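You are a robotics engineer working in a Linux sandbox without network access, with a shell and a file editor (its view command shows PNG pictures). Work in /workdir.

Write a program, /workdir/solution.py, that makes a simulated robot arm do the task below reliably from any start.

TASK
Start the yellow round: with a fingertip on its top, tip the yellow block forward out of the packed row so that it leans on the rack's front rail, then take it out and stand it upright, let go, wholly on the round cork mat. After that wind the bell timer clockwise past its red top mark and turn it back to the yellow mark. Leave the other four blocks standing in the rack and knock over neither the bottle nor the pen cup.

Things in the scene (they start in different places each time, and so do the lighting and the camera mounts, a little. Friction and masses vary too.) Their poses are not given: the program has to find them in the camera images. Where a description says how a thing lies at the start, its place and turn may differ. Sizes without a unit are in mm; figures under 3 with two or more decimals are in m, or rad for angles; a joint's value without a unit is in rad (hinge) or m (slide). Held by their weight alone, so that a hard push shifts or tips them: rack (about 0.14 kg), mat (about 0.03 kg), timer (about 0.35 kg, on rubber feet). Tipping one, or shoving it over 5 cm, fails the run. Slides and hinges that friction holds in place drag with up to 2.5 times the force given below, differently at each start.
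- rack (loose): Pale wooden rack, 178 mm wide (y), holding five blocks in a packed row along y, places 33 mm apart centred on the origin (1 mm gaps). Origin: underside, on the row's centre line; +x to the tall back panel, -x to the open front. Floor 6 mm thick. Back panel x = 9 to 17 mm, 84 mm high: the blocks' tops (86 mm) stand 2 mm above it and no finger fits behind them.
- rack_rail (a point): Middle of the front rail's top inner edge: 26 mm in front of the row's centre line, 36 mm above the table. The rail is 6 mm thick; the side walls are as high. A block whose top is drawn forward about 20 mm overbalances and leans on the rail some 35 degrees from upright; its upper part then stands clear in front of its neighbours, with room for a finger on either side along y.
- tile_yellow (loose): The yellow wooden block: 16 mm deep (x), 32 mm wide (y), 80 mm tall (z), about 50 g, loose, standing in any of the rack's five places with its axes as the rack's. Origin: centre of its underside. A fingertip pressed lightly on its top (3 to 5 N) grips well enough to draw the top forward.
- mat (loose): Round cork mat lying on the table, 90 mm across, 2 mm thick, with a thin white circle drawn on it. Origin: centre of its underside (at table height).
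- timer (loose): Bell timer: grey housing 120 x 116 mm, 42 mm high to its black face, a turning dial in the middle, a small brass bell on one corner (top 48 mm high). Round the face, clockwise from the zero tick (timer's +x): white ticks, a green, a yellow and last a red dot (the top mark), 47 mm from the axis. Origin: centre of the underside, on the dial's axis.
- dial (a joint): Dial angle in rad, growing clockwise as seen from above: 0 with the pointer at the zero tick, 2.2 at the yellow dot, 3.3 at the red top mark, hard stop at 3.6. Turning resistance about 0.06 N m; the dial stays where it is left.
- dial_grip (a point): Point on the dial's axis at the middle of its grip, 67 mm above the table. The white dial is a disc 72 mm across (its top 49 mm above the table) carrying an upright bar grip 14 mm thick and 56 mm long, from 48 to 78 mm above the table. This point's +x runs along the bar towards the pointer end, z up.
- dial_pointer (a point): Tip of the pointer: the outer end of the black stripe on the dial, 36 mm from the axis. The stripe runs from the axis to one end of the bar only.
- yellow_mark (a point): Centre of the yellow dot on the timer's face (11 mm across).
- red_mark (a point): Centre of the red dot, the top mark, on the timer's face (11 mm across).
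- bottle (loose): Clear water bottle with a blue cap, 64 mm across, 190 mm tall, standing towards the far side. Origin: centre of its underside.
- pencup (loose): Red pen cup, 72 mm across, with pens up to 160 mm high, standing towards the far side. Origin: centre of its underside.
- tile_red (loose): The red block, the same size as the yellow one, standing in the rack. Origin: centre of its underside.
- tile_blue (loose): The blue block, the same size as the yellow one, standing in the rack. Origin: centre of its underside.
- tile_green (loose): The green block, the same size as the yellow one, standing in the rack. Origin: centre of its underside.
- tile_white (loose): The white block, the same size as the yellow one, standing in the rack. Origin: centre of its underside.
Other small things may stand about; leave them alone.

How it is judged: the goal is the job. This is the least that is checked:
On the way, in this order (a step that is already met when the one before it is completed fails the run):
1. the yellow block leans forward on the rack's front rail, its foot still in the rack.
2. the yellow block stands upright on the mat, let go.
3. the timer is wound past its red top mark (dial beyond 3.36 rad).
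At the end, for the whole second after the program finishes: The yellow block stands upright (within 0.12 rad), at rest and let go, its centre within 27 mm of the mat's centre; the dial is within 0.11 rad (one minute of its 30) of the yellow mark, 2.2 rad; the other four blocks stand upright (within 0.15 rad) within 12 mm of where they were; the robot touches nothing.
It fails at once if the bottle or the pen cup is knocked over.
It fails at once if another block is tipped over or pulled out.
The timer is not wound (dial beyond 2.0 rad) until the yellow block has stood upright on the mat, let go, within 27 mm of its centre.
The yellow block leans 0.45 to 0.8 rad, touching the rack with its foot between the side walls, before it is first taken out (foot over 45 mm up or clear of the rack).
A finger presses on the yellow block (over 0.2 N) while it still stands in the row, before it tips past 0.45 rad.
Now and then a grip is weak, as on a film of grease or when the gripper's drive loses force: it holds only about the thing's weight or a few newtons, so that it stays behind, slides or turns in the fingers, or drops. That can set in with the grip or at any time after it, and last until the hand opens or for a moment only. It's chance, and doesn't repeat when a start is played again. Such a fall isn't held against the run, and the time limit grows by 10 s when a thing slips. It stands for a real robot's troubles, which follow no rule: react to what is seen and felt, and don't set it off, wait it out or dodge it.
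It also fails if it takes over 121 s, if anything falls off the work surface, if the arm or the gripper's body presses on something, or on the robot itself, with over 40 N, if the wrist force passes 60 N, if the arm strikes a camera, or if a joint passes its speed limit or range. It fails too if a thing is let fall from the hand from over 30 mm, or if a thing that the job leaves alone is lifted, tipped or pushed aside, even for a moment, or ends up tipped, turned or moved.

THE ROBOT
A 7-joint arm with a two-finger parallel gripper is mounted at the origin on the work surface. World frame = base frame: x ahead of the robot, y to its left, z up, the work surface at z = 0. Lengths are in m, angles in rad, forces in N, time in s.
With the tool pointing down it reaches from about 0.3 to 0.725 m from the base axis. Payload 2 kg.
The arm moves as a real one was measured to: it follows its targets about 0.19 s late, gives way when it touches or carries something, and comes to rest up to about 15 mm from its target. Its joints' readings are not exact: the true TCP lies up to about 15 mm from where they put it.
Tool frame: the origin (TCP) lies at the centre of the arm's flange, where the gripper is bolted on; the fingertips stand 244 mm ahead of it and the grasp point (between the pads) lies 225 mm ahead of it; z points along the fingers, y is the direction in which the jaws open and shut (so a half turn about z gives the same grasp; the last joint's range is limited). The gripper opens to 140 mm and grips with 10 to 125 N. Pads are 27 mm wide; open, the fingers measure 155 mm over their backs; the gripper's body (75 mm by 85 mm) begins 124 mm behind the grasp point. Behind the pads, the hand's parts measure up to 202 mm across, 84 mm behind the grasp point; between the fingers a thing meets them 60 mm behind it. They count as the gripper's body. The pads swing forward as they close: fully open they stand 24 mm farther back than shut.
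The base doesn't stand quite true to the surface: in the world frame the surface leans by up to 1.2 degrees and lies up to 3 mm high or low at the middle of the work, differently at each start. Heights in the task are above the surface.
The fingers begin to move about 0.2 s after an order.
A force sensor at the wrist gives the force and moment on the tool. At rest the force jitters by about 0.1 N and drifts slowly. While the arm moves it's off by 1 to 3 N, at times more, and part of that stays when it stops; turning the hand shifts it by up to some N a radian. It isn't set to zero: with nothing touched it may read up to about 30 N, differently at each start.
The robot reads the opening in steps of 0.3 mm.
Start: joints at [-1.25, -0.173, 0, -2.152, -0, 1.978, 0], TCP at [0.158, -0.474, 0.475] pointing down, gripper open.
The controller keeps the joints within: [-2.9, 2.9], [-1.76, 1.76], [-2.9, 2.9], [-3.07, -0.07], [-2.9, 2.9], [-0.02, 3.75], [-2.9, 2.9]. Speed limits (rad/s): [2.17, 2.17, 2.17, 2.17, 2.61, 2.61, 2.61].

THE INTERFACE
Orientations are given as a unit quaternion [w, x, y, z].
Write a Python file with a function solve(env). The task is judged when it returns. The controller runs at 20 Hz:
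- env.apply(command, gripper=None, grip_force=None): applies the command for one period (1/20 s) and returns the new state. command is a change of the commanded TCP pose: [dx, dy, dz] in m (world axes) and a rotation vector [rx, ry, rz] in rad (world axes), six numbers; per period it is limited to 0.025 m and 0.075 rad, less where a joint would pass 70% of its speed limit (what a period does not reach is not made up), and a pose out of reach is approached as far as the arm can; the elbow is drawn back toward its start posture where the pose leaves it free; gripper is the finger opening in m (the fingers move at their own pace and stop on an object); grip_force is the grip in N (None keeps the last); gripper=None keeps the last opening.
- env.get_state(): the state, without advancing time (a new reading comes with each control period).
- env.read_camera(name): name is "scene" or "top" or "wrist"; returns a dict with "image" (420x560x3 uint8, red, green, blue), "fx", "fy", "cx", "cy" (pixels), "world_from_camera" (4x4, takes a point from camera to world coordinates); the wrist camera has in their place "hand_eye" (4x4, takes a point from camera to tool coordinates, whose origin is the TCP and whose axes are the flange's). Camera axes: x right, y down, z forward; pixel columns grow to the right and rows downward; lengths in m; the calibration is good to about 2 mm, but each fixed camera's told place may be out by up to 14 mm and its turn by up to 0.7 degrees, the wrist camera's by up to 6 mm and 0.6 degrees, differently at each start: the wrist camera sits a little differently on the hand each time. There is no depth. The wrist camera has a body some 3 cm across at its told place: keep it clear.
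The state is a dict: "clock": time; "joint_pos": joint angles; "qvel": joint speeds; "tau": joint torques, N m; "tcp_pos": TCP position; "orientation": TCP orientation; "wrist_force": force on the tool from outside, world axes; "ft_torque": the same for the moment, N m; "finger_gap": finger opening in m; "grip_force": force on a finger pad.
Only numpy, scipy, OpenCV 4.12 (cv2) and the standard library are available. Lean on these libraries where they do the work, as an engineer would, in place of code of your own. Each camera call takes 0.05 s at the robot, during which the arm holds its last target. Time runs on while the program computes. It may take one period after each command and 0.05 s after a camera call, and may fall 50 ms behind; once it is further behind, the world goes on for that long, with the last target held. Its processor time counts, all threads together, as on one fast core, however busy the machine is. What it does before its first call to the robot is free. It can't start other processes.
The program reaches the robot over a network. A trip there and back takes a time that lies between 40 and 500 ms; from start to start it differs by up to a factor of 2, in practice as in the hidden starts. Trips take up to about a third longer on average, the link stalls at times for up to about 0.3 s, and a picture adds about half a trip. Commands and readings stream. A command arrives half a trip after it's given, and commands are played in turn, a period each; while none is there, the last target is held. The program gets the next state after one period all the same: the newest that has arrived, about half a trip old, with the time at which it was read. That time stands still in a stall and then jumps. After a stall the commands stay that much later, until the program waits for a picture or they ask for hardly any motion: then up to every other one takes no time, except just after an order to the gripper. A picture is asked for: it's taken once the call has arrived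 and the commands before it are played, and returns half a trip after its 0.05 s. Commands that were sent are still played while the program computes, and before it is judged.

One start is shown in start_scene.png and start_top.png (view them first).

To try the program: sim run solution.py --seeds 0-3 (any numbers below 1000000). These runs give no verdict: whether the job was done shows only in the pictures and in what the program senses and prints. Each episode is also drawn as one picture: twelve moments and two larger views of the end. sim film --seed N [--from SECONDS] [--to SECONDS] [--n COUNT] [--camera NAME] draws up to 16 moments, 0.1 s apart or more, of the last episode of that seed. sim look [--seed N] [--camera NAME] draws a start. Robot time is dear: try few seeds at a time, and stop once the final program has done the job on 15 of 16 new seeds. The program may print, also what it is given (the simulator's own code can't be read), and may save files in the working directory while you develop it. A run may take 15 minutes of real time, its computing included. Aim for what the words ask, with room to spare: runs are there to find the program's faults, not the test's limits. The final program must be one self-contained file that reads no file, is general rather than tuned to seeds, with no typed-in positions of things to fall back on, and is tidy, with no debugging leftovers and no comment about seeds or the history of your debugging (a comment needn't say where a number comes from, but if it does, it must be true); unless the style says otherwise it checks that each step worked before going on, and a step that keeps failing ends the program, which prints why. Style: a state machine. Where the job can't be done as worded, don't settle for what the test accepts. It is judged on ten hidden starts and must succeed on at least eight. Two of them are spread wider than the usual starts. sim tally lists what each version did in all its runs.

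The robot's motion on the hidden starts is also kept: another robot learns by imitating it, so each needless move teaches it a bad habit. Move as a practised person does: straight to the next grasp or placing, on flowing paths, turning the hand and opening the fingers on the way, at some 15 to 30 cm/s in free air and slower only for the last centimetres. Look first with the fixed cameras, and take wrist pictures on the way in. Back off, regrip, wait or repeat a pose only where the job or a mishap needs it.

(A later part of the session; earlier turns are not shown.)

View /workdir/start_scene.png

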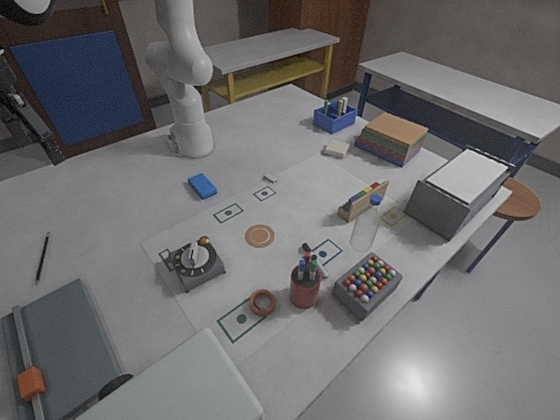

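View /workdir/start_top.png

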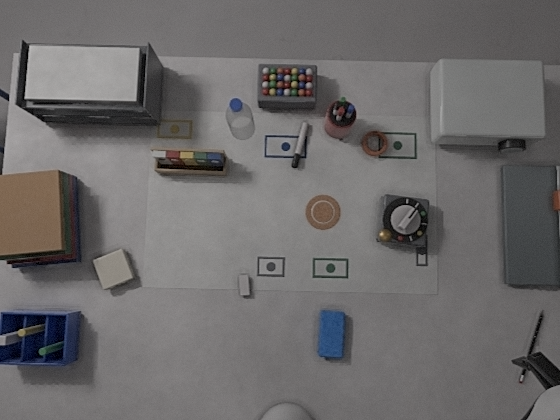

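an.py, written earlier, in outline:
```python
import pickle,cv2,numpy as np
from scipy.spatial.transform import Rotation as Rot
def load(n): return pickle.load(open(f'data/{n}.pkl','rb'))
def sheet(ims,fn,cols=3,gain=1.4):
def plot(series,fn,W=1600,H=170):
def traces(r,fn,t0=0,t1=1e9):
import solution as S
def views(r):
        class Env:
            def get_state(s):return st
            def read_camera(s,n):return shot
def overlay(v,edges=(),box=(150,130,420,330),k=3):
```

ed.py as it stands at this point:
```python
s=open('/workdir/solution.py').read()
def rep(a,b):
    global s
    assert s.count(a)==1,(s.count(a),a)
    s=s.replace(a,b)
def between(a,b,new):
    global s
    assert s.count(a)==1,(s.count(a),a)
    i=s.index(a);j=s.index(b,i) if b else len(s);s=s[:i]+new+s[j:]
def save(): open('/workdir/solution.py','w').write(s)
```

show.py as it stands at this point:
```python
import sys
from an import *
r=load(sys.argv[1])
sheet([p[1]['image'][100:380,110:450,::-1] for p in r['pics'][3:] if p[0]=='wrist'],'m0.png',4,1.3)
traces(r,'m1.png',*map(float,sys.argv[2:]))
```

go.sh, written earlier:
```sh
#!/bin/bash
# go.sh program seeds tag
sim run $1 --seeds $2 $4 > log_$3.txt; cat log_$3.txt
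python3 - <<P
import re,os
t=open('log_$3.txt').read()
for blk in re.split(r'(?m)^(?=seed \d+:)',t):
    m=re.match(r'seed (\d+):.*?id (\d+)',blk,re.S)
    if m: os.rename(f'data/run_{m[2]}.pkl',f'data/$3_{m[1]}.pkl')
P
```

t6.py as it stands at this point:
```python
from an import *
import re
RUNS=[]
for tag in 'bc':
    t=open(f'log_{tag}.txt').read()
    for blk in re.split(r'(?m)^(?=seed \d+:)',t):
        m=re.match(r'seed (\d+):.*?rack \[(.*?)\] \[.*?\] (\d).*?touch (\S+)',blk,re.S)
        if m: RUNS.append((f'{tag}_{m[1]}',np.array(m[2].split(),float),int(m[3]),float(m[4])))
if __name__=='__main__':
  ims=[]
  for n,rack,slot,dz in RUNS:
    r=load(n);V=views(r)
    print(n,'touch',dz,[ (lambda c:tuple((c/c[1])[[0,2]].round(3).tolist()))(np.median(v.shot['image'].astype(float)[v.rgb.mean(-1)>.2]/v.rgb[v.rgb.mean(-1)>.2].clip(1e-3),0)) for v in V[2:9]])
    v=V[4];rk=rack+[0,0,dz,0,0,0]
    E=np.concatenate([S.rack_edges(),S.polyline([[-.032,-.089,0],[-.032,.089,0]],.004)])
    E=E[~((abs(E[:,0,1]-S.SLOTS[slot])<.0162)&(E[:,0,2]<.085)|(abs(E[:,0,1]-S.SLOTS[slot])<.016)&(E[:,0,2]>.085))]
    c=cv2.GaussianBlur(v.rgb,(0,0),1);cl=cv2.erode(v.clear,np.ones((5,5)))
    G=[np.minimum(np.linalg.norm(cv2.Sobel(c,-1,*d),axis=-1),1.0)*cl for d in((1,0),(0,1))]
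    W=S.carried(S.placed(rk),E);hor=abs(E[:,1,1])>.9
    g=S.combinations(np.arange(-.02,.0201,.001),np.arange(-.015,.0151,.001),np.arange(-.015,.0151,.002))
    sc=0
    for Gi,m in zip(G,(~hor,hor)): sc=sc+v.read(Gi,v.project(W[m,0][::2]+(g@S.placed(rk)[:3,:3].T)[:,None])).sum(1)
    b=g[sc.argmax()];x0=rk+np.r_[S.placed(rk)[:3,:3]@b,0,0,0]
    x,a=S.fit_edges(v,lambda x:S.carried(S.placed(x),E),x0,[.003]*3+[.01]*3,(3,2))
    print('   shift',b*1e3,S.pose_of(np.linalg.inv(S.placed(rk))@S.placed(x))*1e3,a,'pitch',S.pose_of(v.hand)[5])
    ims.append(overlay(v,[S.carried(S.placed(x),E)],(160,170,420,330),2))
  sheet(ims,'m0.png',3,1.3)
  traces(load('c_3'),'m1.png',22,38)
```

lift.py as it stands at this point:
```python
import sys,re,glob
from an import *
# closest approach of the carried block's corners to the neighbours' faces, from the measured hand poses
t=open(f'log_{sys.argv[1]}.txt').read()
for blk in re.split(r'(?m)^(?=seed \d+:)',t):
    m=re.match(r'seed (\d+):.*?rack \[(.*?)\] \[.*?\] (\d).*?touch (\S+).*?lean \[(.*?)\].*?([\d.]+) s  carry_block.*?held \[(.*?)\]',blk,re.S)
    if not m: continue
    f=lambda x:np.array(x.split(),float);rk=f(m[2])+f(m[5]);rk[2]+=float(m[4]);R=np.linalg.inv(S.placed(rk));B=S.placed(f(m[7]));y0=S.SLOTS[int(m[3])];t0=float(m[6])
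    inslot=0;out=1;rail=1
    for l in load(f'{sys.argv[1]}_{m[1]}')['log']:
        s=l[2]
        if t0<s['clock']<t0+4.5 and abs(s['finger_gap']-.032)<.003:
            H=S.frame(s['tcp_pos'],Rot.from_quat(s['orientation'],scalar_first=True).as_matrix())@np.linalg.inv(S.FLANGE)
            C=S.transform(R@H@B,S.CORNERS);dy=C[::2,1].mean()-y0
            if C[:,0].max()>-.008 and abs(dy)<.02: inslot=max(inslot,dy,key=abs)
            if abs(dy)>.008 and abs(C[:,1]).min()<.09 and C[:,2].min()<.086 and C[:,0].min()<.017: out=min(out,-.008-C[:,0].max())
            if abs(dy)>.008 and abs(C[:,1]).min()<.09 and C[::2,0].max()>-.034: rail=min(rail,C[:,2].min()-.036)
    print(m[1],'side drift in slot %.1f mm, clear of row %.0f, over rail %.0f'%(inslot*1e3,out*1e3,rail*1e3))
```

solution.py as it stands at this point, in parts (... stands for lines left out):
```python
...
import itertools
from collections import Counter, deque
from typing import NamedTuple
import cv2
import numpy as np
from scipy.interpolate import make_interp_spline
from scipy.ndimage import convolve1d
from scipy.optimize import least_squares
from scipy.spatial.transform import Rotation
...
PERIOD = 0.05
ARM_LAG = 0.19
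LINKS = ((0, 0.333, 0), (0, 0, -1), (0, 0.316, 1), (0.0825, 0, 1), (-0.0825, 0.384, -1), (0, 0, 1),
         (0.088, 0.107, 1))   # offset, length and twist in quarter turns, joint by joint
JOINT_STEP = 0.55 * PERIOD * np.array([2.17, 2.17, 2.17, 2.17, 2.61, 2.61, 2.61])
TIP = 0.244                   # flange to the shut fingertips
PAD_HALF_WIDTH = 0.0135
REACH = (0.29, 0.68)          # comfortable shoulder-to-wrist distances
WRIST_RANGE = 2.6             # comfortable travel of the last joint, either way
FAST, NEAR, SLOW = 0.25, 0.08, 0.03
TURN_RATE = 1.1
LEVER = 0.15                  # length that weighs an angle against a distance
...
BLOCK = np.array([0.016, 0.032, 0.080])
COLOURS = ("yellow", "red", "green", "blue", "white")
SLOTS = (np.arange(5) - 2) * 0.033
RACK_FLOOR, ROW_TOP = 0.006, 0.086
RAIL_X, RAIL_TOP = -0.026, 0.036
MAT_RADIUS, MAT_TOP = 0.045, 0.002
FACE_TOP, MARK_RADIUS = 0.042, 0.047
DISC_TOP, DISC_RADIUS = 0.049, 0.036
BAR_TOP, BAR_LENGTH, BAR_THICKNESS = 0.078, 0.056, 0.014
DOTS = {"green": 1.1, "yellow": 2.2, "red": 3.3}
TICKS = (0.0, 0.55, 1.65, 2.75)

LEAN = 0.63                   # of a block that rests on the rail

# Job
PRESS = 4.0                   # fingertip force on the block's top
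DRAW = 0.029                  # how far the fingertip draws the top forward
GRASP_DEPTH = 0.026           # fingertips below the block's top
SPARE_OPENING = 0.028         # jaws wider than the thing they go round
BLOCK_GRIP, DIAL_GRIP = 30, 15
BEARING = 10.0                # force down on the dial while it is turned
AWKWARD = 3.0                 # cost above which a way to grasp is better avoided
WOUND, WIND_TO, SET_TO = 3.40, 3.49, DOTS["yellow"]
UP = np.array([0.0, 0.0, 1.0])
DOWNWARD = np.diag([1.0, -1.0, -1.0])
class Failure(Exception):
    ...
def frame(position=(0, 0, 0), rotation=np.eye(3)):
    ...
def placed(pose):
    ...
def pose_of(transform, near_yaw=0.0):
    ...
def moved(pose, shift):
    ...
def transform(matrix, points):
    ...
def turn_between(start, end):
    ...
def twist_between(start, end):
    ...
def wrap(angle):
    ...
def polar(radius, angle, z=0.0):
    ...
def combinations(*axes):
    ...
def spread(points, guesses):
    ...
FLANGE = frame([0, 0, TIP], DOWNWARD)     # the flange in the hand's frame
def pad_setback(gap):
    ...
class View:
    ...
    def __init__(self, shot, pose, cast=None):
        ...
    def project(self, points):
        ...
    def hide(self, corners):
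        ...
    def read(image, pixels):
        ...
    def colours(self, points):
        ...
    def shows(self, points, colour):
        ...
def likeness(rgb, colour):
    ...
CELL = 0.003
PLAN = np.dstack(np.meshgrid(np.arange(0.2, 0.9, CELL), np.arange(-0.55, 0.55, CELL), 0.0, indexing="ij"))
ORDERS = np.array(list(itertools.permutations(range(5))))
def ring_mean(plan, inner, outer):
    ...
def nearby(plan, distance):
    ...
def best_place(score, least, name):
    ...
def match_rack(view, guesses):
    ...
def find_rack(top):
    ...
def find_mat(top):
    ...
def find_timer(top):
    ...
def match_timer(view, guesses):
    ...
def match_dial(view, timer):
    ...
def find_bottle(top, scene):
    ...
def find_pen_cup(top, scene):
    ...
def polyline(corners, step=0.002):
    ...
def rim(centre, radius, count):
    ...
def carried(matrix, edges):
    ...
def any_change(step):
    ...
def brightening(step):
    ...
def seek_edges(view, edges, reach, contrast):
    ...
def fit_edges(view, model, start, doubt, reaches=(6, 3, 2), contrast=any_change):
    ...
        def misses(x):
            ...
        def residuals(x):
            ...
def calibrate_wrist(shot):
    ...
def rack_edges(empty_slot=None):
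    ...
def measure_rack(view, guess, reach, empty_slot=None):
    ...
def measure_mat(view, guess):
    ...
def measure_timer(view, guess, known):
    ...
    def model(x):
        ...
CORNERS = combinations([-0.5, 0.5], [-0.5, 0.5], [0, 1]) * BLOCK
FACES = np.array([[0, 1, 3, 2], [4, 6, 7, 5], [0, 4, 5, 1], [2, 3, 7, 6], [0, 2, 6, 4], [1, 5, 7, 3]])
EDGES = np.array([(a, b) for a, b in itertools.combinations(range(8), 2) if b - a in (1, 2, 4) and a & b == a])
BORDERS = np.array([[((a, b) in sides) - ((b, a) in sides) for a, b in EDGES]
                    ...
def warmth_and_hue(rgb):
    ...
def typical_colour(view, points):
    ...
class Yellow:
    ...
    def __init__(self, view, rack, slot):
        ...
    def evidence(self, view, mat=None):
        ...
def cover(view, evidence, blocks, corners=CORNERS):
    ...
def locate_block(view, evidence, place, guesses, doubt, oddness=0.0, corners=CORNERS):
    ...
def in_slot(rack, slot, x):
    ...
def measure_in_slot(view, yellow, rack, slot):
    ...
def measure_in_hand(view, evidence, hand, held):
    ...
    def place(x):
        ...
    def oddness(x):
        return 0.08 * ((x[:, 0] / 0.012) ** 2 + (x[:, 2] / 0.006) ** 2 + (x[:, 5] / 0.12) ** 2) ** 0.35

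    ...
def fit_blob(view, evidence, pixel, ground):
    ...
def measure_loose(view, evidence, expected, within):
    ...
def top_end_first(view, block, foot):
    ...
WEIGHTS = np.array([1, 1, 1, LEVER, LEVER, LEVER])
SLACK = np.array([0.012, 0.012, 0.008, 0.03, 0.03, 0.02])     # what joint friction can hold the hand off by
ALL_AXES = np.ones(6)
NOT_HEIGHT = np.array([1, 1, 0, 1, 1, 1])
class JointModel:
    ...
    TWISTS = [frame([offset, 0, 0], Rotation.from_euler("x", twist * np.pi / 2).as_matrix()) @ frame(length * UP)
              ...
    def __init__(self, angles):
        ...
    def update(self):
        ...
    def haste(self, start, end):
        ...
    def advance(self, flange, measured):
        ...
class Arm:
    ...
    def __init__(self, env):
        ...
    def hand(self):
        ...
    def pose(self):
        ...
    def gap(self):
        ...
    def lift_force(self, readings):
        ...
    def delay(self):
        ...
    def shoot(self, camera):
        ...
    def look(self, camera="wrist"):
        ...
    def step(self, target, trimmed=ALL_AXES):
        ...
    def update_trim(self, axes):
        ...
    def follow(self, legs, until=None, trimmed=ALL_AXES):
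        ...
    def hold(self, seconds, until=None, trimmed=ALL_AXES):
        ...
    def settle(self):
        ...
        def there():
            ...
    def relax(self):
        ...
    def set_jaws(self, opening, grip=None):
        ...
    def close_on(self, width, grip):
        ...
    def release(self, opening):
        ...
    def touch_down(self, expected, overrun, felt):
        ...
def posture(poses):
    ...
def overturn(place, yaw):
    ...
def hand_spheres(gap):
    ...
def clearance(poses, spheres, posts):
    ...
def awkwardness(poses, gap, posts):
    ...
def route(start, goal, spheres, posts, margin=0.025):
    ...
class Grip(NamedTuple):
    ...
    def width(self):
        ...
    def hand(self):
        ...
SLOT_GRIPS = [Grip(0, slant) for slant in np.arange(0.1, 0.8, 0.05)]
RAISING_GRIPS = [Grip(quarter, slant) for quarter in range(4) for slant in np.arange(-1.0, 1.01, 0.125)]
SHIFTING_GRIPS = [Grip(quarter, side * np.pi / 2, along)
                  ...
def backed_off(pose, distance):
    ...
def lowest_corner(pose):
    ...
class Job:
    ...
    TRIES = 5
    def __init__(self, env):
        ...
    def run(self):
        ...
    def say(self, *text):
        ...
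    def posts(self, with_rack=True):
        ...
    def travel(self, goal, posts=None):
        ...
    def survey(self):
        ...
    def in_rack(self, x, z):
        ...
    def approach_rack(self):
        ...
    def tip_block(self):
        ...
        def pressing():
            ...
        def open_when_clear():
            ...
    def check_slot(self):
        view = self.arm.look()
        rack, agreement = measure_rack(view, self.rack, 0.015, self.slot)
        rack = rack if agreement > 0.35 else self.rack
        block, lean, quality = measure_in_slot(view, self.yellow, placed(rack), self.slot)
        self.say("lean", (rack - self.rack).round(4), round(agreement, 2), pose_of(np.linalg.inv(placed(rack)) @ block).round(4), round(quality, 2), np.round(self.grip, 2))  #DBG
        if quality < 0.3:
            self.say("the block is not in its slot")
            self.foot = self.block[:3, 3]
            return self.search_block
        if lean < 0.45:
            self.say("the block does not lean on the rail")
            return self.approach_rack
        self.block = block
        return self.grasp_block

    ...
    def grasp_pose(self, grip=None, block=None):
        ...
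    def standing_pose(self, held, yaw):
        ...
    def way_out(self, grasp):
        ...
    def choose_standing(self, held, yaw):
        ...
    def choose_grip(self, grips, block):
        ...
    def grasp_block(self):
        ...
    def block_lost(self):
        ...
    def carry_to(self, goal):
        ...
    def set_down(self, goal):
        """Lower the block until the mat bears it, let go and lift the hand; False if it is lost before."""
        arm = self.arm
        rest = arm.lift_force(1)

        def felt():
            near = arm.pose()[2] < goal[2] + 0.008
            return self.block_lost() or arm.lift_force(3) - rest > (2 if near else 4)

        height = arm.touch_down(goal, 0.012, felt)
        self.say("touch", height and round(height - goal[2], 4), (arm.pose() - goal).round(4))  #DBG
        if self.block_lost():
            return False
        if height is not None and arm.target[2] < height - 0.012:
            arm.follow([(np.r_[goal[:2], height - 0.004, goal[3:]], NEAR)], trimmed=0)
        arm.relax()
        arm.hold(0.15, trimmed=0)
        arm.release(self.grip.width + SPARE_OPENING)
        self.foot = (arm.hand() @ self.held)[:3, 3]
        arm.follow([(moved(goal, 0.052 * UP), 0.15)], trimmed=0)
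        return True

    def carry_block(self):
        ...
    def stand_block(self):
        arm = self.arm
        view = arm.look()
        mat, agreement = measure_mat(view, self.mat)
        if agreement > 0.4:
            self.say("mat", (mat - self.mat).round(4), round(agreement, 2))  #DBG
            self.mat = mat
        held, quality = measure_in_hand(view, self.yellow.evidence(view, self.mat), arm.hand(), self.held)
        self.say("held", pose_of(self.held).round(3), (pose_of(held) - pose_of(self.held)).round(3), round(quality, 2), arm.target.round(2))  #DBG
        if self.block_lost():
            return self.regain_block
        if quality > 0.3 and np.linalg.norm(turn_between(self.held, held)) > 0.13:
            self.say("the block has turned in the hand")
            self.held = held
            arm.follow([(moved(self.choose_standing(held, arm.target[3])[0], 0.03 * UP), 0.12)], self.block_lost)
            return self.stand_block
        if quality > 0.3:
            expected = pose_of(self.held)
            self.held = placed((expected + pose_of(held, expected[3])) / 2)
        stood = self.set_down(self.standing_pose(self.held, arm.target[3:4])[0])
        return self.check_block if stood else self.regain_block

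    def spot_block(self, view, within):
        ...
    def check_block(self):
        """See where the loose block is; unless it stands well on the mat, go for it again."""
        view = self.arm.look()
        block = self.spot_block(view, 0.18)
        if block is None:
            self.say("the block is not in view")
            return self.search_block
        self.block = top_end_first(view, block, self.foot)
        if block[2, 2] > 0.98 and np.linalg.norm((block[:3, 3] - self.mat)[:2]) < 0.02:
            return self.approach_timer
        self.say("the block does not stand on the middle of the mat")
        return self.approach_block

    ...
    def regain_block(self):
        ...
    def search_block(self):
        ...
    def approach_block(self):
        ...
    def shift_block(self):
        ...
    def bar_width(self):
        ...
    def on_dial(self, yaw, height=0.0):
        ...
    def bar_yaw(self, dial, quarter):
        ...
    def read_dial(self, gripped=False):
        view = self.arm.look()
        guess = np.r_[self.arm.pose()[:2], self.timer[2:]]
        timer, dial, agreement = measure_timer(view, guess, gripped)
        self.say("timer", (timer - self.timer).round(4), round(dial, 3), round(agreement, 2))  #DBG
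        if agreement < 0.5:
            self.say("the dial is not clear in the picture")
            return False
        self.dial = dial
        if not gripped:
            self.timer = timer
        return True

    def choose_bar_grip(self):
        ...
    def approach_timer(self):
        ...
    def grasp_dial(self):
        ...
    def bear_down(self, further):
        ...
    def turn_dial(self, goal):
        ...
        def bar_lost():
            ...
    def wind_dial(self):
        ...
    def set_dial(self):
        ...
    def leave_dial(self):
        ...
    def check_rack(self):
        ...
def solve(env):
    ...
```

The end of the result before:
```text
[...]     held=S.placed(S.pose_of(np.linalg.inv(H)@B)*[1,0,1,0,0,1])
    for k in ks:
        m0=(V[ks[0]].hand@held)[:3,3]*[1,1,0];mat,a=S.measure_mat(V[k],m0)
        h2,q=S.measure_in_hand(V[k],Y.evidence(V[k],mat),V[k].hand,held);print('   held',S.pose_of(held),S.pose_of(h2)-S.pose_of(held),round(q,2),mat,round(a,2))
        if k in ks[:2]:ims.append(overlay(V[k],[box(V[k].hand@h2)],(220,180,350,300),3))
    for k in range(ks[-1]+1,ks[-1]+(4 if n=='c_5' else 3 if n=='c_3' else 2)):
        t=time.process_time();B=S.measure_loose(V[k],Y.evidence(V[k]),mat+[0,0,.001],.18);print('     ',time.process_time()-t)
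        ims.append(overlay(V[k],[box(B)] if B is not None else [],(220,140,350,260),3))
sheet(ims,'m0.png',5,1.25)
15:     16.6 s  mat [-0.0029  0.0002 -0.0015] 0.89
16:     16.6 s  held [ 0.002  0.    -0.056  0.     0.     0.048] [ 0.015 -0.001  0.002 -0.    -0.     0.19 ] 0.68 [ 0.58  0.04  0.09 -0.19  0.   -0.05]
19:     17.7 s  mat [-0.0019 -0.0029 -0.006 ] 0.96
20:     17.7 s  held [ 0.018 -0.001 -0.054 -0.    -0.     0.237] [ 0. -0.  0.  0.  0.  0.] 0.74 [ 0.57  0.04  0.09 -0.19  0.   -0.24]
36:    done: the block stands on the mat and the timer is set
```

```bash
cd /workdir && cat > t11.py <<'E'
from an import *
import re,sys,inspect
def cases():
    out=[]
    for tag in ('d','e','f','g1','g3','g4'):
        for blk in re.split(r'(?m)^(?=seed \d+: )',open(f'log_{tag}.txt').read()):
            m=re.match(r'seed (\d+):',blk)
            if not m: continue
            f=lambda s:np.array(s.split(),float)
            rk=re.search(r'rack \[(.*?)\] \[.*?\] (\d)',blk);r=load(f'{tag}_{m[1]}');V=views(r)
            Y=S.Yellow(V[3],S.placed(f(rk[1])),int(rk[2]))
            hs=list(re.finditer(r'([\d.]+) s  held \[(.*?)\]',blk))
            for h in hs:
                v=min(V,key=lambda v:abs(v.clock-float(h[1])));held=S.placed(f(h[2]))
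                if tag=='g3':
                    P=S.frame([0,0,.013]);held=P@S.placed([0,0,0,0,0,.4])@np.linalg.inv(P)@S.placed(f(hs[0][2]))
                mat,a=S.measure_mat(v,(v.hand@held)[:3,3]*[1,1,0])
                out.append((f'{tag}_{m[1]}',v,Y.evidence(v,mat),held))
    return out
if __name__=='__main__':
    C=cases();src=inspect.getsource(S.measure_in_hand);P=S.frame([0,0,.013])
    for w in (0.08,0.05,0.03):
        exec(src.replace('0.08 *',f'{w} *'),vars(S));print('w',w)
        for n,v,e,held in C:
            row=[]
            for d in (-.5,-.3,-.15,0,.15,.3,.5):
                g=P@S.placed([0,0,0,0,0,d])@np.linalg.inv(P)@held
                h,q=S.measure_in_hand(v,e,v.hand,g);row.append(S.pose_of(h)[5]-S.pose_of(held)[5])
            print(n,round(S.pose_of(held)[5],2),np.round(row,2))
E
python3 t11.py
```

```text
w 0.08
d_3 0.44 [-0.23 -0.23 -0.23  0.05  0.05  0.05  0.07]
d_4 0.4 [-0.16 -0.16 -0.16  0.04  0.04  0.04  0.04]
d_5 0.34 [-0.1  -0.1  -0.1   0.01  0.04  0.04  0.04]
d_6 0.39 [-0.09 -0.09 -0.09 -0.    0.04  0.04  0.04]
e_7 0.24 [0.14 0.14 0.02 0.02 0.14 0.14 0.14]
e_8 0.45 [-0.25 -0.25 -0.23  0.05  0.05  0.05  0.05]
e_9 0.34 [-0.03 -0.03 -0.03  0.    0.02  0.02  0.02]
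e_10 0.39 [-0.09 -0.09 -0.09 -0.02 -0.01 -0.02 -0.02]
e_11 0.5 [-0.28 -0.28 -0.28  0.02  0.02  0.02  0.02]
e_12 0.39 [-0.12 -0.11 -0.15  0.    0.02  0.02  0.02]
f_7 0.24 [0.01 0.01 0.02 0.01 0.14 0.14 0.14]
f_8 0.45 [-0.23 -0.23 -0.21  0.04  0.04  0.04  0.04]
f_9 0.34 [-0.04 -0.04 -0.04  0.    0.02  0.02  0.02]
g1_13 0.35 [-0.05 -0.05 -0.06  0.    0.    0.    0.  ]
g3_15 0.45 [-0.21 -0.21  0.01  0.    0.01  0.01  0.01]
g3_15 0.45 [-0.21 -0.21 -0.21  0.    0.02  0.02  0.02]
g4_16 0.45 [-0.21 -0.21 -0.21  0.03  0.03  0.03  0.03]
w 0.05
d_3 0.44 [-0.23 -0.23 -0.23  0.05  0.05  0.05  0.07]
d_4 0.4 [-0.16 -0.16 -0.16  0.04  0.04  0.04  0.04]
d_5 0.34 [-0.1  -0.1  -0.1   0.01  0.04  0.04  0.02]
d_6 0.39 [-0.09 -0.09 -0.09 -0.01  0.04  0.04  0.04]
e_7 0.24 [0.14 0.14 0.14 0.14 0.14 0.14 0.14]
e_8 0.45 [-0.25 -0.25 -0.23  0.05  0.05  0.05  0.05]
e_9 0.34 [-0.04 -0.03 -0.03  0.    0.02  0.02  0.02]
e_10 0.39 [-0.09 -0.09 -0.09 -0.02 -0.02 -0.02 -0.02]
e_11 0.5 [-0.28 -0.28 -0.28  0.02  0.02  0.02  0.02]
e_12 0.39 [-0.13 -0.11 -0.12  0.    0.02  0.02  0.02]
f_7 0.24 [0.14 0.14 0.14 0.14 0.14 0.14 0.14]
f_8 0.45 [-0.23 -0.23 -0.21  0.04  0.03  0.06  0.06]
f_9 0.34 [-0.03 -0.04 -0.04  0.    0.02  0.02  0.02]
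g1_13 0.35 [-0.05 -0.05 -0.06  0.    0.    0.    0.  ]
g3_15 0.45 [ 0.01 -0.21  0.01  0.    0.01  0.01  0.01]
g3_15 0.45 [-0.21 -0.21 -0.21  0.02  0.02  0.02  0.02]
g4_16 0.45 [-0.21 -0.21 -0.21  0.03  0.03  0.03  0.04]
w 0.03
d_3 0.44 [-0.23 -0.23 -0.23  0.05  0.05  0.05  0.08]
d_4 0.4 [-0.16 -0.16 -0.16  0.04  0.04  0.04  0.04]
d_5 0.34 [0.02 0.02 0.04 0.04 0.04 0.04 0.02]
d_6 0.39 [-0.09 -0.09 -0.09 -0.01  0.04 -0.02 -0.02]
e_7 0.24 [0.14 0.14 0.14 0.14 0.14 0.14 0.14]
e_8 0.45 [-0.25 -0.25 -0.25  0.05  0.05  0.05  0.05]
e_9 0.34 [-0.04 -0.04 -0.04  0.    0.02  0.02  0.02]
e_10 0.39 [-0.09 -0.09 -0.09 -0.01 -0.04 -0.02 -0.02]
e_11 0.5 [-0.28 -0.28 -0.28  0.02  0.02  0.02  0.02]
e_12 0.39 [ 0.02  0.02 -0.12  0.    0.02  0.02  0.02]
f_7 0.24 [0.14 0.14 0.14 0.14 0.14 0.14 0.14]
f_8 0.45 [-0.23 -0.23 -0.23  0.04  0.03  0.03  0.04]
f_9 0.34 [-0.03 -0.04 -0.04  0.    0.02  0.02  0.02]
g1_13 0.35 [0. 0. 0. 0. 0. 0. 0.]
g3_15 0.45 [0.01 0.01 0.01 0.   0.01 0.01 0.01]
g3_15 0.45 [-0.21 -0.21  0.02  0.02  0.02  0.02  0.01]
g4_16 0.45 [-0.21 -0.21 -0.21  0.03  0.03  0.04  0.04]
```

```bash
cd /workdir && cat > t12.py <<'E'
from t11 import *
C=cases();src=inspect.getsource(S.measure_in_hand);P=S.frame([0,0,.013])
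old='0.08 * ((x[:, 0] / 0.012) ** 2 + (x[:, 2] / 0.006) ** 2 + (x[:, 5] / 0.12) ** 2) ** 0.35'
for new in ('0.08 * ((x[:, 2] / 0.006) ** 2 + (x[:, 5] / 0.12) ** 2) ** 0.35 + 0.04*(x[:,0]/0.008)**2',
            '0.06 * ((x[:, 2] / 0.006) ** 2 + (x[:, 5] / 0.12) ** 2) ** 0.35 + 0.08*(x[:,0]/0.008)**2',
            '0.06 * ((x[:, 2] / 0.006) ** 2 + (x[:, 5] / 0.12) ** 2) ** 0.35 + 0.03*(x[:,0]/0.008)**4',):
    exec(src.replace(old,new),vars(S));print(new)
    for n,v,e,held in C:
        row=[];dx=[]
        for d in (-.5,-.3,-.15,0,.15,.3,.5):
            g=P@S.placed([0,0,0,0,0,d])@np.linalg.inv(P)@held
            h,q=S.measure_in_hand(v,e,v.hand,g);row.append(S.pose_of(h)[5]-S.pose_of(held)[5]);dx.append((h-held)[0,3])
        print(n,round(S.pose_of(held)[5],2),np.round(row,2),round(dx[3]*1e3))
E
python3 t12.py
```

```text
0.08 * ((x[:, 2] / 0.006) ** 2 + (x[:, 5] / 0.12) ** 2) ** 0.35 + 0.04*(x[:,0]/0.008)**2
d_3 0.44 [-0.23 -0.23 -0.23  0.05  0.05  0.05  0.05] 5
d_4 0.4 [-0.16 -0.16 -0.16  0.04  0.04  0.04  0.04] 2
d_5 0.34 [-0.1  -0.1  -0.15  0.01  0.04  0.04  0.04] -2
d_6 0.39 [-0.09 -0.09 -0.09 -0.    0.04  0.04  0.04] 0
e_7 0.24 [0.01 0.01 0.02 0.02 0.14 0.14 0.15] -3
e_8 0.45 [-0.24 -0.29 -0.23  0.02  0.05  0.05  0.05] 0
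e_9 0.34 [-0.03 -0.03 -0.03  0.    0.02  0.02  0.02] 0
e_10 0.39 [-0.09 -0.09 -0.09 -0.02 -0.01 -0.02 -0.02] -2
e_11 0.5 [-0.28 -0.28 -0.28  0.02  0.02  0.02  0.02] 2
e_12 0.39 [-0.11 -0.11 -0.13  0.    0.02  0.02  0.02] 0
f_7 0.24 [0.01 0.01 0.01 0.01 0.14 0.14 0.14] -4
f_8 0.45 [-0.23 -0.26 -0.21  0.02  0.04  0.04  0.04] 0
f_9 0.34 [-0.04 -0.04 -0.04  0.    0.02  0.02  0.02] -1
g1_13 0.35 [-0.07 -0.06 -0.06  0.    0.    0.    0.  ] -4
g3_15 0.45 [-0.21 -0.21  0.01  0.    0.01  0.01  0.01] 0
g3_15 0.45 [-0.21 -0.21 -0.21  0.    0.02  0.02  0.02] 0
g4_16 0.45 [-0.2  -0.21 -0.21  0.03  0.03  0.03  0.03] 0
0.06 * ((x[:, 2] / 0.006) ** 2 + (x[:, 5] / 0.12) ** 2) ** 0.35 + 0.08*(x[:,0]/0.008)**2
d_3 0.44 [-0.22 -0.23 -0.22  0.05  0.05  0.05  0.05] 5
d_4 0.4 [-0.16 -0.16 -0.16  0.04  0.04  0.04  0.04] 2
d_5 0.34 [-0.1  -0.1  -0.1   0.01  0.04  0.04  0.03] -2
d_6 0.39 [-0.09 -0.09 -0.09 -0.    0.04  0.04  0.04] 0
e_7 0.24 [0.14 0.14 0.14 0.02 0.14 0.15 0.14] -3
e_8 0.45 [-0.24 -0.24 -0.23  0.05  0.05  0.05  0.05] 3
e_9 0.34 [-0.03 -0.03 -0.03  0.    0.02  0.02  0.02] 0
e_10 0.39 [-0.09 -0.09 -0.09 -0.02 -0.01 -0.02 -0.02] -2
e_11 0.5 [-0.28 -0.28  0.02  0.02  0.02  0.02  0.02] 2
e_12 0.39 [-0.11 -0.11 -0.13  0.    0.02  0.02  0.02] 0
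f_7 0.24 [0.01 0.01 0.01 0.01 0.14 0.14 0.14] -4
f_8 0.45 [-0.23 -0.22 -0.21  0.04  0.04  0.04  0.04] 2
f_9 0.34 [-0.04 -0.04 -0.04  0.    0.02  0.02  0.02] 0
g1_13 0.35 [ 0.   -0.07 -0.08  0.    0.    0.    0.  ] -4
g3_15 0.45 [-0.21 -0.21  0.01  0.    0.01  0.01  0.01] 0
g3_15 0.45 [-0.21 -0.21 -0.21  0.02  0.02  0.02  0.02] 1
g4_16 0.45 [-0.21 -0.21 -0.21  0.03  0.03  0.03  0.03] 0
0.06 * ((x[:, 2] / 0.006) ** 2 + (x[:, 5] / 0.12) ** 2) ** 0.35 + 0.03*(x[:,0]/0.008)**4
d_3 0.44 [-0.23 -0.23 -0.23  0.05  0.05  0.05  0.07] 5
d_4 0.4 [-0.16 -0.16 -0.16  0.04  0.04  0.04  0.04] 2
d_5 0.34 [-0.1  -0.1  -0.1   0.01  0.04  0.04  0.04] -2
d_6 0.39 [-0.09 -0.09 -0.09 -0.    0.04  0.04  0.04] 0
e_7 0.24 [0.14 0.14 0.14 0.02 0.14 0.14 0.14] -3
e_8 0.45 [-0.24 -0.25 -0.23  0.05  0.05  0.05  0.05] 3
e_9 0.34 [-0.04 -0.03 -0.03  0.    0.02  0.02  0.02] 0
e_10 0.39 [-0.09 -0.09 -0.09 -0.02 -0.02 -0.02 -0.02] -2
e_11 0.5 [-0.28 -0.28 -0.28  0.02  0.02  0.02  0.02] 2
e_12 0.39 [-0.13 -0.11 -0.13  0.    0.02  0.02  0.02] 0
f_7 0.24 [0.14 0.14 0.14 0.01 0.14 0.14 0.14] -4
f_8 0.45 [-0.23 -0.23 -0.21  0.04  0.04  0.06  0.06] 2
f_9 0.34 [-0.04 -0.04 -0.04  0.    0.02  0.02  0.02] -1
g1_13 0.35 [-0.06 -0.06 -0.06  0.    0.    0.    0.  ] -4
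g3_15 0.45 [-0.21 -0.21  0.01  0.    0.01  0.01  0.01] 0
g3_15 0.45 [-0.21 -0.21 -0.21  0.02  0.02  0.02  0.02] 1
g4_16 0.45 [-0.21 -0.21 -0.21  0.03  0.03  0.03  0.03] 0
```

```bash
cd /workdir && python3 - <<'E'
from ed import *
rep('''        """See where the loose block is; unless it stands well on the mat, go for it again."""
        view = self.arm.look()
        block = self.spot_block(view, 0.18)
        if block is None:
            self.say("the block is not in view")
            return self.search_block
        self.block = top_end_first(view, block, self.foot)
        if block[2, 2] > 0.98 and np.linalg.norm((block[:3, 3] - self.mat)[:2]) < 0.02:
            return self.approach_timer
        self.say("the block does not stand on the middle of the mat")
        return self.approach_block
''','''        """See where the loose block is.  A slanting view can mislead, so only one from above sends the hand after it."""
        view = self.arm.look()
        block = self.spot_block(view, 0.18)
        if block is None:
            self.say("the block is not in view")
            return self.search_block
        self.block = top_end_first(view, block, self.foot)
        if block[2, 2] > 0.98 and np.linalg.norm((block[:3, 3] - self.mat)[:2]) < 0.02:
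            return self.approach_timer
        self.say("the block does not seem to stand on the middle of the mat")
        return self.approach_block if self.above_block else self.search_block
''')
rep('''        stood = self.set_down(self.standing_pose(self.held, arm.target[3:4])[0])
        return self.check_block if stood else self.regain_block
''','''        if not self.set_down(self.standing_pose(self.held, arm.target[3:4])[0]):
            return self.regain_block
        return self.check_block if abs(arm.target[5]) < 0.8 else self.search_block
''')
rep('''self.approach_block if self.above_block else self.search_block''','''self.approach_block if abs(self.arm.target[5]) < 0.01 else self.search_block''')
rep('TRIES = 5','TRIES = 7')
rep('"""See where the loose block is.  A slanting view can mislead, so only one from above sends the hand after it."""','"""See where the loose block is.  A slanting view can mislead: only one from above sends the hand after it."""')
import ed; ed.save()
E
echo "drop carry_block 42 46 0.05" > kind.txt; ./go.sh fault.py 17 h1
```

```text
seed 17: ran (38.93 s, 0.72 s of it while the program computed)
  peaks (forces smoothed over 0.04 s; joint_speed as a share of its limit): {'wrist_N': 15.97, 'joint_speed': 0.52}
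  printed:
      0.0 s  survey
      0.8 s  approach_rack
      4.3 s  rack [ 0.5492  0.0643  0.0009 -0.0617  0.0018  0.0076] [ 0.0262 -0.0207  0.0009 -0.0117  0.0018  0.0076] 0 0 5.61 0.86
      4.3 s  tip_block
      6.2 s  touch 0.0027 [ 0.0038  0.0011  0.0027  0.0001  0.0023 -0.0039]
      8.8 s  check_slot
      9.3 s  lean [-0.0049  0.0048  0.0034  0.006   0.0026  0.0119] 0.7 [ 0.0007 -0.0652  0.0104  0.0005  0.      0.6176] 0.82 [0.   0.45 0.07]
      9.3 s  grasp_block
     11.2 s  grasp err [-0.0044  0.      0.0028 -0.003   0.0007  0.0014]
     11.8 s  carry_block
     14.2 s  stand_block
     14.7 s  mat [-0.0005 -0.0025  0.0003] 0.87
     14.7 s  held [ 0.028  0.    -0.051  0.     0.     0.446] [ 0.007  0.    -0.001  0.     0.    -0.02 ] 0.01 [ 0.44 -0.13  0.09 -0.06  0.   -0.45]
     14.7 s  regain_block
     14.7 s  the block is not in the hand
     14.7 s  search_block
     15.9 s  check_block
       blob 818 [ 0.446 -0.106 -0.003  0.029 -0.     0.006] 0.48 0.99
     16.3 s  the block does not seem to stand on the middle of the mat
     16.3 s  approach_block
     16.3 s  cost 0.09
     17.2 s  grip [0.   0.   0.07] [ 0.45 -0.11  0.11  0.03 -0.    0.01]
       blob 1095 [ 0.447 -0.104 -0.003  3.139 -0.004  0.005] 0.41 1.01
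     17.6 s  grasp_block
     19.1 s  grasp err [ 0.0004 -0.0004  0.0058  0.0144  0.0022 -0.0003]
     19.7 s  carry_block
     20.7 s  stand_block
     21.2 s  mat [-0.0051  0.004   0.0005] 0.82
     21.2 s  held [-0.001  0.    -0.057  0.     0.     0.001] [ 0.003  0.    -0.    -0.     0.     0.011] 0.71 [ 0.45 -0.13  0.09 -0.    0.   -0.  ]
     23.4 s  touch -0.007 [ 0.0001 -0.0002 -0.007   0.0006 -0.001   0.0005]
     24.8 s  check_block
       blob 1030 [ 0.439 -0.129 -0.002  3.121 -0.002 -0.001] 0.49 0.98
     25.2 s  approach_timer
     27.0 s  timer [-0.0068 -0.0025 -0.0026  0.006  -0.0001 -0.0013] 0.234 1.0
     27.0 s  grasp_dial
     28.5 s  grasp err [-0.0003  0.0011  0.0047 -0.0011  0.0133 -0.001 ]
     29.5 s  wind_dial
     33.3 s  timer [-0.0023 -0.0022 -0.0002 -0.0317  0.0001  0.0009] 3.45 0.93
     33.3 s  set_dial
     35.4 s  timer [-0.0009 -0.0017  0.0009 -0.0133 -0.0016  0.0015] 2.235 0.94
     35.4 s  leave_dial
     37.2 s  timer [-0.0007 -0.0032  0.0016 -0.0229 -0.0013  0.0015] 2.223 0.97
     37.2 s  check_rack
       change [0.   0.01 0.01 0.01]
    done: the block stands on the mat and the timer is set
    id 964793
seed 17 drawn, picture: /workdir/pics/film_54_17.png
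1 run
```

```bash
cd /workdir && python3 show.py h1_17 && cp m0.png m2.png; echo "drop carry_block 33 37 0.05" > kind.txt; ./go.sh fault.py 18 h2;  python3 show.py h2_18
```

View /workdir/m2.png

View /workdir/m0.png

```text
seed 18: ran (57.17 s, 0.86 s of it while the program computed)
  peaks (forces smoothed over 0.04 s; joint_speed as a share of its limit): {'wrist_N': 13.87, 'joint_speed': 0.52}
  printed:
      0.0 s  survey
      0.8 s  approach_rack
      5.3 s  rack [ 0.5947  0.2088  0.0057 -0.1787 -0.0066  0.0223] [ 0.0137 -0.0112  0.0057 -0.0287 -0.0066  0.0223] 4 4 6.01 0.76
      5.3 s  tip_block
      7.1 s  touch 0.0013 [ 0.0018 -0.0031  0.0013  0.0028 -0.0151  0.0052]
      9.8 s  check_slot
     10.3 s  lean [-0.0048  0.0045  0.0031 -0.0037  0.002   0.0053] 0.82 [ 0.0017  0.0651  0.0107 -0.0001  0.0001  0.6312] 0.93 [0.   0.3  0.07]
     10.3 s  grasp_block
     12.2 s  grasp err [-0.0033 -0.0003  0.0037  0.002   0.0027  0.0018]
     12.8 s  carry_block
     15.1 s  regain_block
     15.1 s  the block is not in the hand
     15.1 s  search_block
     16.0 s  check_block
       blob 2734 [ 0.427  0.197  0.014  2.965 -0.001  1.57 ] 0.84 0.99
     16.4 s  the block does not seem to stand on the middle of the mat
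     16.4 s  approach_block
     16.4 s  cost 0.0
     17.5 s  grip [0.   1.57 0.02] [ 0.49  0.19  0.06 -0.18  0.    0.  ]
       blob 2785 [ 0.426  0.202  0.009  2.974 -0.     1.569] 0.84 0.98
     18.0 s  grasp_block
     20.4 s  grasp err [ 0.0004 -0.0002 -0.0044  0.0018 -0.0032  0.0019]
     21.0 s  shift_block
     24.8 s  touch 0.0027 [ 0.0002 -0.0015  0.0027  0.0008 -0.0017 -0.0052]
     26.2 s  search_block
     27.3 s  check_block
       blob 2656 [ 0.511 -0.018  0.016 -1.864  0.     1.571] 0.79 1.0
     27.7 s  the block does not seem to stand on the middle of the mat
     27.7 s  approach_block
     27.7 s  cost 0.93
     29.2 s  grip [0.   1.   0.07] [ 0.52  0.    0.07  1.28 -0.    0.57]
       blob 2155 [ 0.506 -0.015  0.01  -1.851 -0.001  1.576] 0.54 1.01
     29.6 s  grasp_block
     32.5 s  grasp err [ 0.0016  0.0003 -0.0039 -0.0017 -0.0017  0.0032]
     33.1 s  carry_block
     35.7 s  stand_block
     36.1 s  mat [-0.0132  0.0109  0.014 ] 0.68
     36.1 s  held [ 0.048  0.    -0.031  0.     0.     0.992] [ 0.     0.001 -0.     0.001  0.    -0.004] 0.7 [ 0.52  0.03  0.1   2.29  0.   -0.99]
     38.9 s  touch None [-0.0016 -0.0025 -0.0064 -0.0016  0.0028 -0.0088]
     40.3 s  search_block
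     42.1 s  check_block
       blob 694 [ 0.505  0.025  0.018 -0.813  0.     0.008] 0.15 0.99
       blob 1232 [ 0.505  0.024  0.025 -0.822  0.     0.007] 0.76 0.96
     42.5 s  approach_timer
     44.8 s  timer [-0.0145 -0.0086 -0.0035  0.0011 -0.0001  0.0024] 0.736 0.99
     44.8 s  grasp_dial
     46.2 s  grasp err [ 0.0006  0.0016  0.0056 -0.0096  0.0011 -0.0005]
     47.2 s  wind_dial
     50.6 s  timer [ 0.0007  0.0006 -0.0003 -0.0556  0.0015  0.0019] 3.389 0.89
     50.6 s  wind_dial
     51.5 s  timer [ 0.0007  0.0006 -0.0006 -0.0513  0.0017  0.0018] 3.484 0.87
     51.5 s  set_dial
     53.6 s  timer [ 0.0019  0.0005  0.0001 -0.0406 -0.0025  0.0032] 2.243 0.83
     53.6 s  leave_dial
     55.5 s  timer [ 0.0018 -0.0012  0.0011 -0.0468 -0.0029  0.0028] 2.238 0.97
     55.5 s  check_rack
       change [0.01 0.01 0.01 0.02]
    done: the block stands on the mat and the timer is set
    id 39672
seed 18 drawn, picture: /workdir/pics/film_55_18.png
1 run
```

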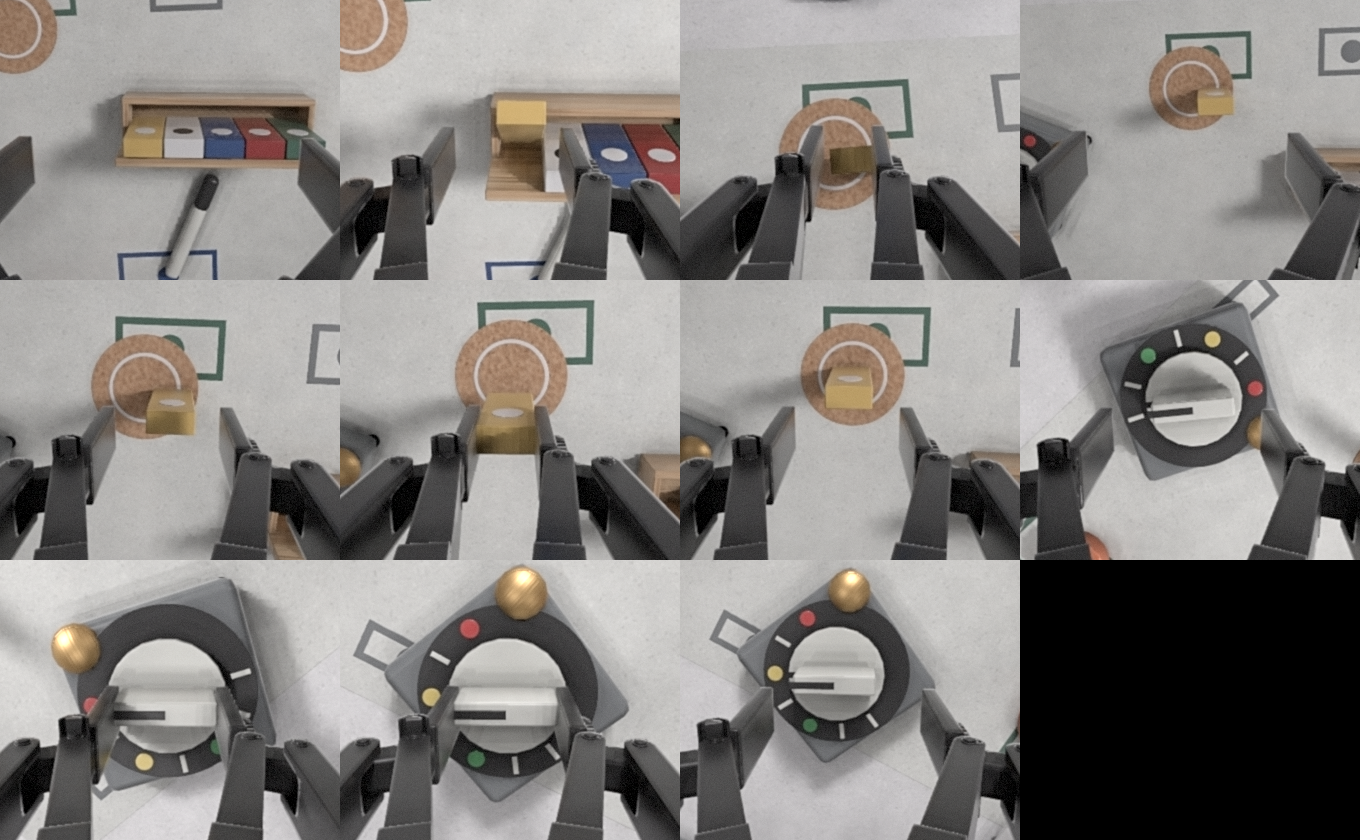

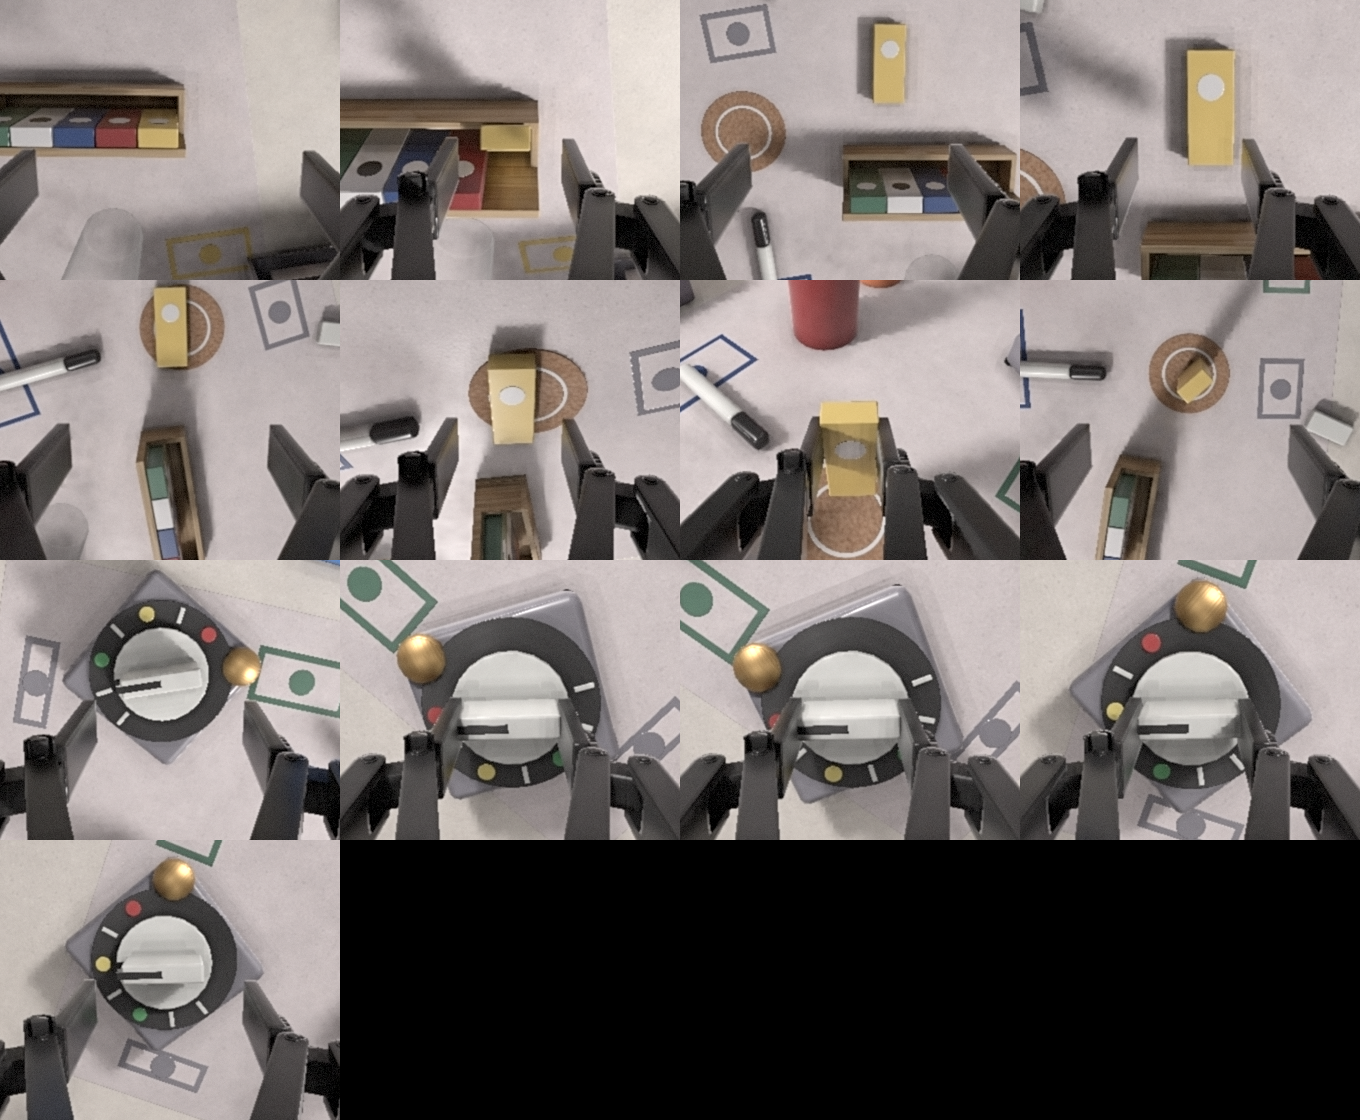

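```bash
cd /workdir && python3 - <<'E'
from ed import *
rep("height = arm.touch_down(goal, 0.012, felt)","height = arm.touch_down(goal, 0.025, felt)")
rep('''        self.block = block
        return self.grasp_block
''','''        self.say(f"the block leans {lean:.2f} rad")
        self.block = block
        return self.grasp_block
''')
rep('''        if block[2, 2] > 0.98 and np.linalg.norm((block[:3, 3] - self.mat)[:2]) < 0.02:
            return self.approach_timer
''','''        off_centre = np.linalg.norm((block[:3, 3] - self.mat)[:2])
        if block[2, 2] > 0.98 and off_centre < 0.02:
            self.say(f"the block stands {1000 * off_centre:.0f} mm from the mat's centre")
            return self.approach_timer
''')
rep('''        self.dial = dial
        if not gripped:''','''        self.say(f"the dial reads {dial:.2f} rad")
        self.dial = dial
        if not gripped:''')
rep('''TICKS = (0.0, 0.55, 1.65, 2.75)

LEAN''','''TICKS = (0.0, 0.55, 1.65, 2.75)
LEAN''')
import ed; ed.save()
E
cp solution.py solution_dbg.py; sed -i '/#DBG$/d' solution.py
python3 - <<'E'
import ast,re,collections
s=open('/workdir/solution.py').read();t=ast.parse(s)
words=collections.Counter(re.findall(r'[A-Za-z_]\w*',s))
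for n in ast.walk(t):
    if isinstance(n,(ast.FunctionDef,ast.ClassDef)) and words[n.name]<2: print('unused def',n.name)
    if isinstance(n,ast.FunctionDef):
        st={x.id for x in ast.walk(n) if isinstance(x,ast.Name) and isinstance(x.ctx,ast.Store)}|{a.arg for a in n.args.args}
        ld={x.id for x in ast.walk(n) if isinstance(x,ast.Name) and isinstance(x.ctx,ast.Load)}
        if st-ld-{'_','self'}: print(n.name,'unused',st-ld-{'_','self'})
for n in t.body:
    if isinstance(n,ast.Assign):
        for x in ast.walk(n):
            if isinstance(x,ast.Name) and isinstance(x.ctx,ast.Store) and words[x.id]<2: print('unused const',x.id)
    if isinstance(n,(ast.Import,ast.ImportFrom)):
        for a in n.names:
            if words[a.asname or a.name]<2: print('unused import',a.name)
at=collections.Counter((x.attr,type(x.ctx).__name__) for x in ast.walk(t) if isinstance(x,ast.Attribute))
print([a for a,c in at if c=='Store' and (a,'Load') not in at])
print([i+1 for i,l in enumerate(s.split('\n')) if len(l)>120])
print(re.findall(r'.*(?:open\(|seed|DBG|pickle).*',s))
E
grep -n "#" solution.py | grep -v -- "----"
```

```text
unused def solve
[]
[]
[]
18:# Robot
22:         (0.088, 0.107, 1))   # offset, length and twist in quarter turns, joint by joint
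24:TIP = 0.244                   # flange to the shut fingertips
26:REACH = (0.29, 0.68)          # comfortable shoulder-to-wrist distances
27:WRIST_RANGE = 2.6             # comfortable travel of the last joint, either way
30:LEVER = 0.15                  # length that weighs an angle against a distance
32:# Things
44:LEAN = 0.63                   # of a block that rests on the rail
46:# Job
47:PRESS = 4.0                   # fingertip force on the block's top
48:DRAW = 0.029                  # how far the fingertip draws the top forward
49:GRASP_DEPTH = 0.026           # fingertips below the block's top
50:SPARE_OPENING = 0.028         # jaws wider than the thing they go round
52:BEARING = 10.0                # force down on the dial while it is turned
53:AWKWARD = 3.0                 # cost above which a way to grasp is better avoided
127:FLANGE = frame([0, 0, TIP], DOWNWARD)     # the flange in the hand's frame
601:SLACK = np.array([0.012, 0.012, 0.008, 0.03, 0.03, 0.02])     # what joint friction can hold the hand off by
860:    quarter: int                                  # quarter turns about the block's length
861:    slant: float                                  # angle between the hand and that length
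862:    along: float = BLOCK[2] - GRASP_DEPTH / 2     # from the block's foot to the pinch
898:        self.first_sight = None     # the top camera's first view and the rack in it
899:        self.yellow = None          # the block's colour
900:        self.block = None           # the block's frame where it rests
902:        self.grip = None            # how the hand takes it
903:        self.cramped = False        # the fingers could not get down beside it
904:        self.held = None            # the block's frame in the hand
905:        self.foot = None            # where its foot was when it left the hand
906:        self.bar_quarter = None     # quarter turns between the hand and the dial's bar
907:        self.bearing_down = 0.0     # how far the hand is driven down on the dial
908:        self.unloaded = None        # the force reading before that
```

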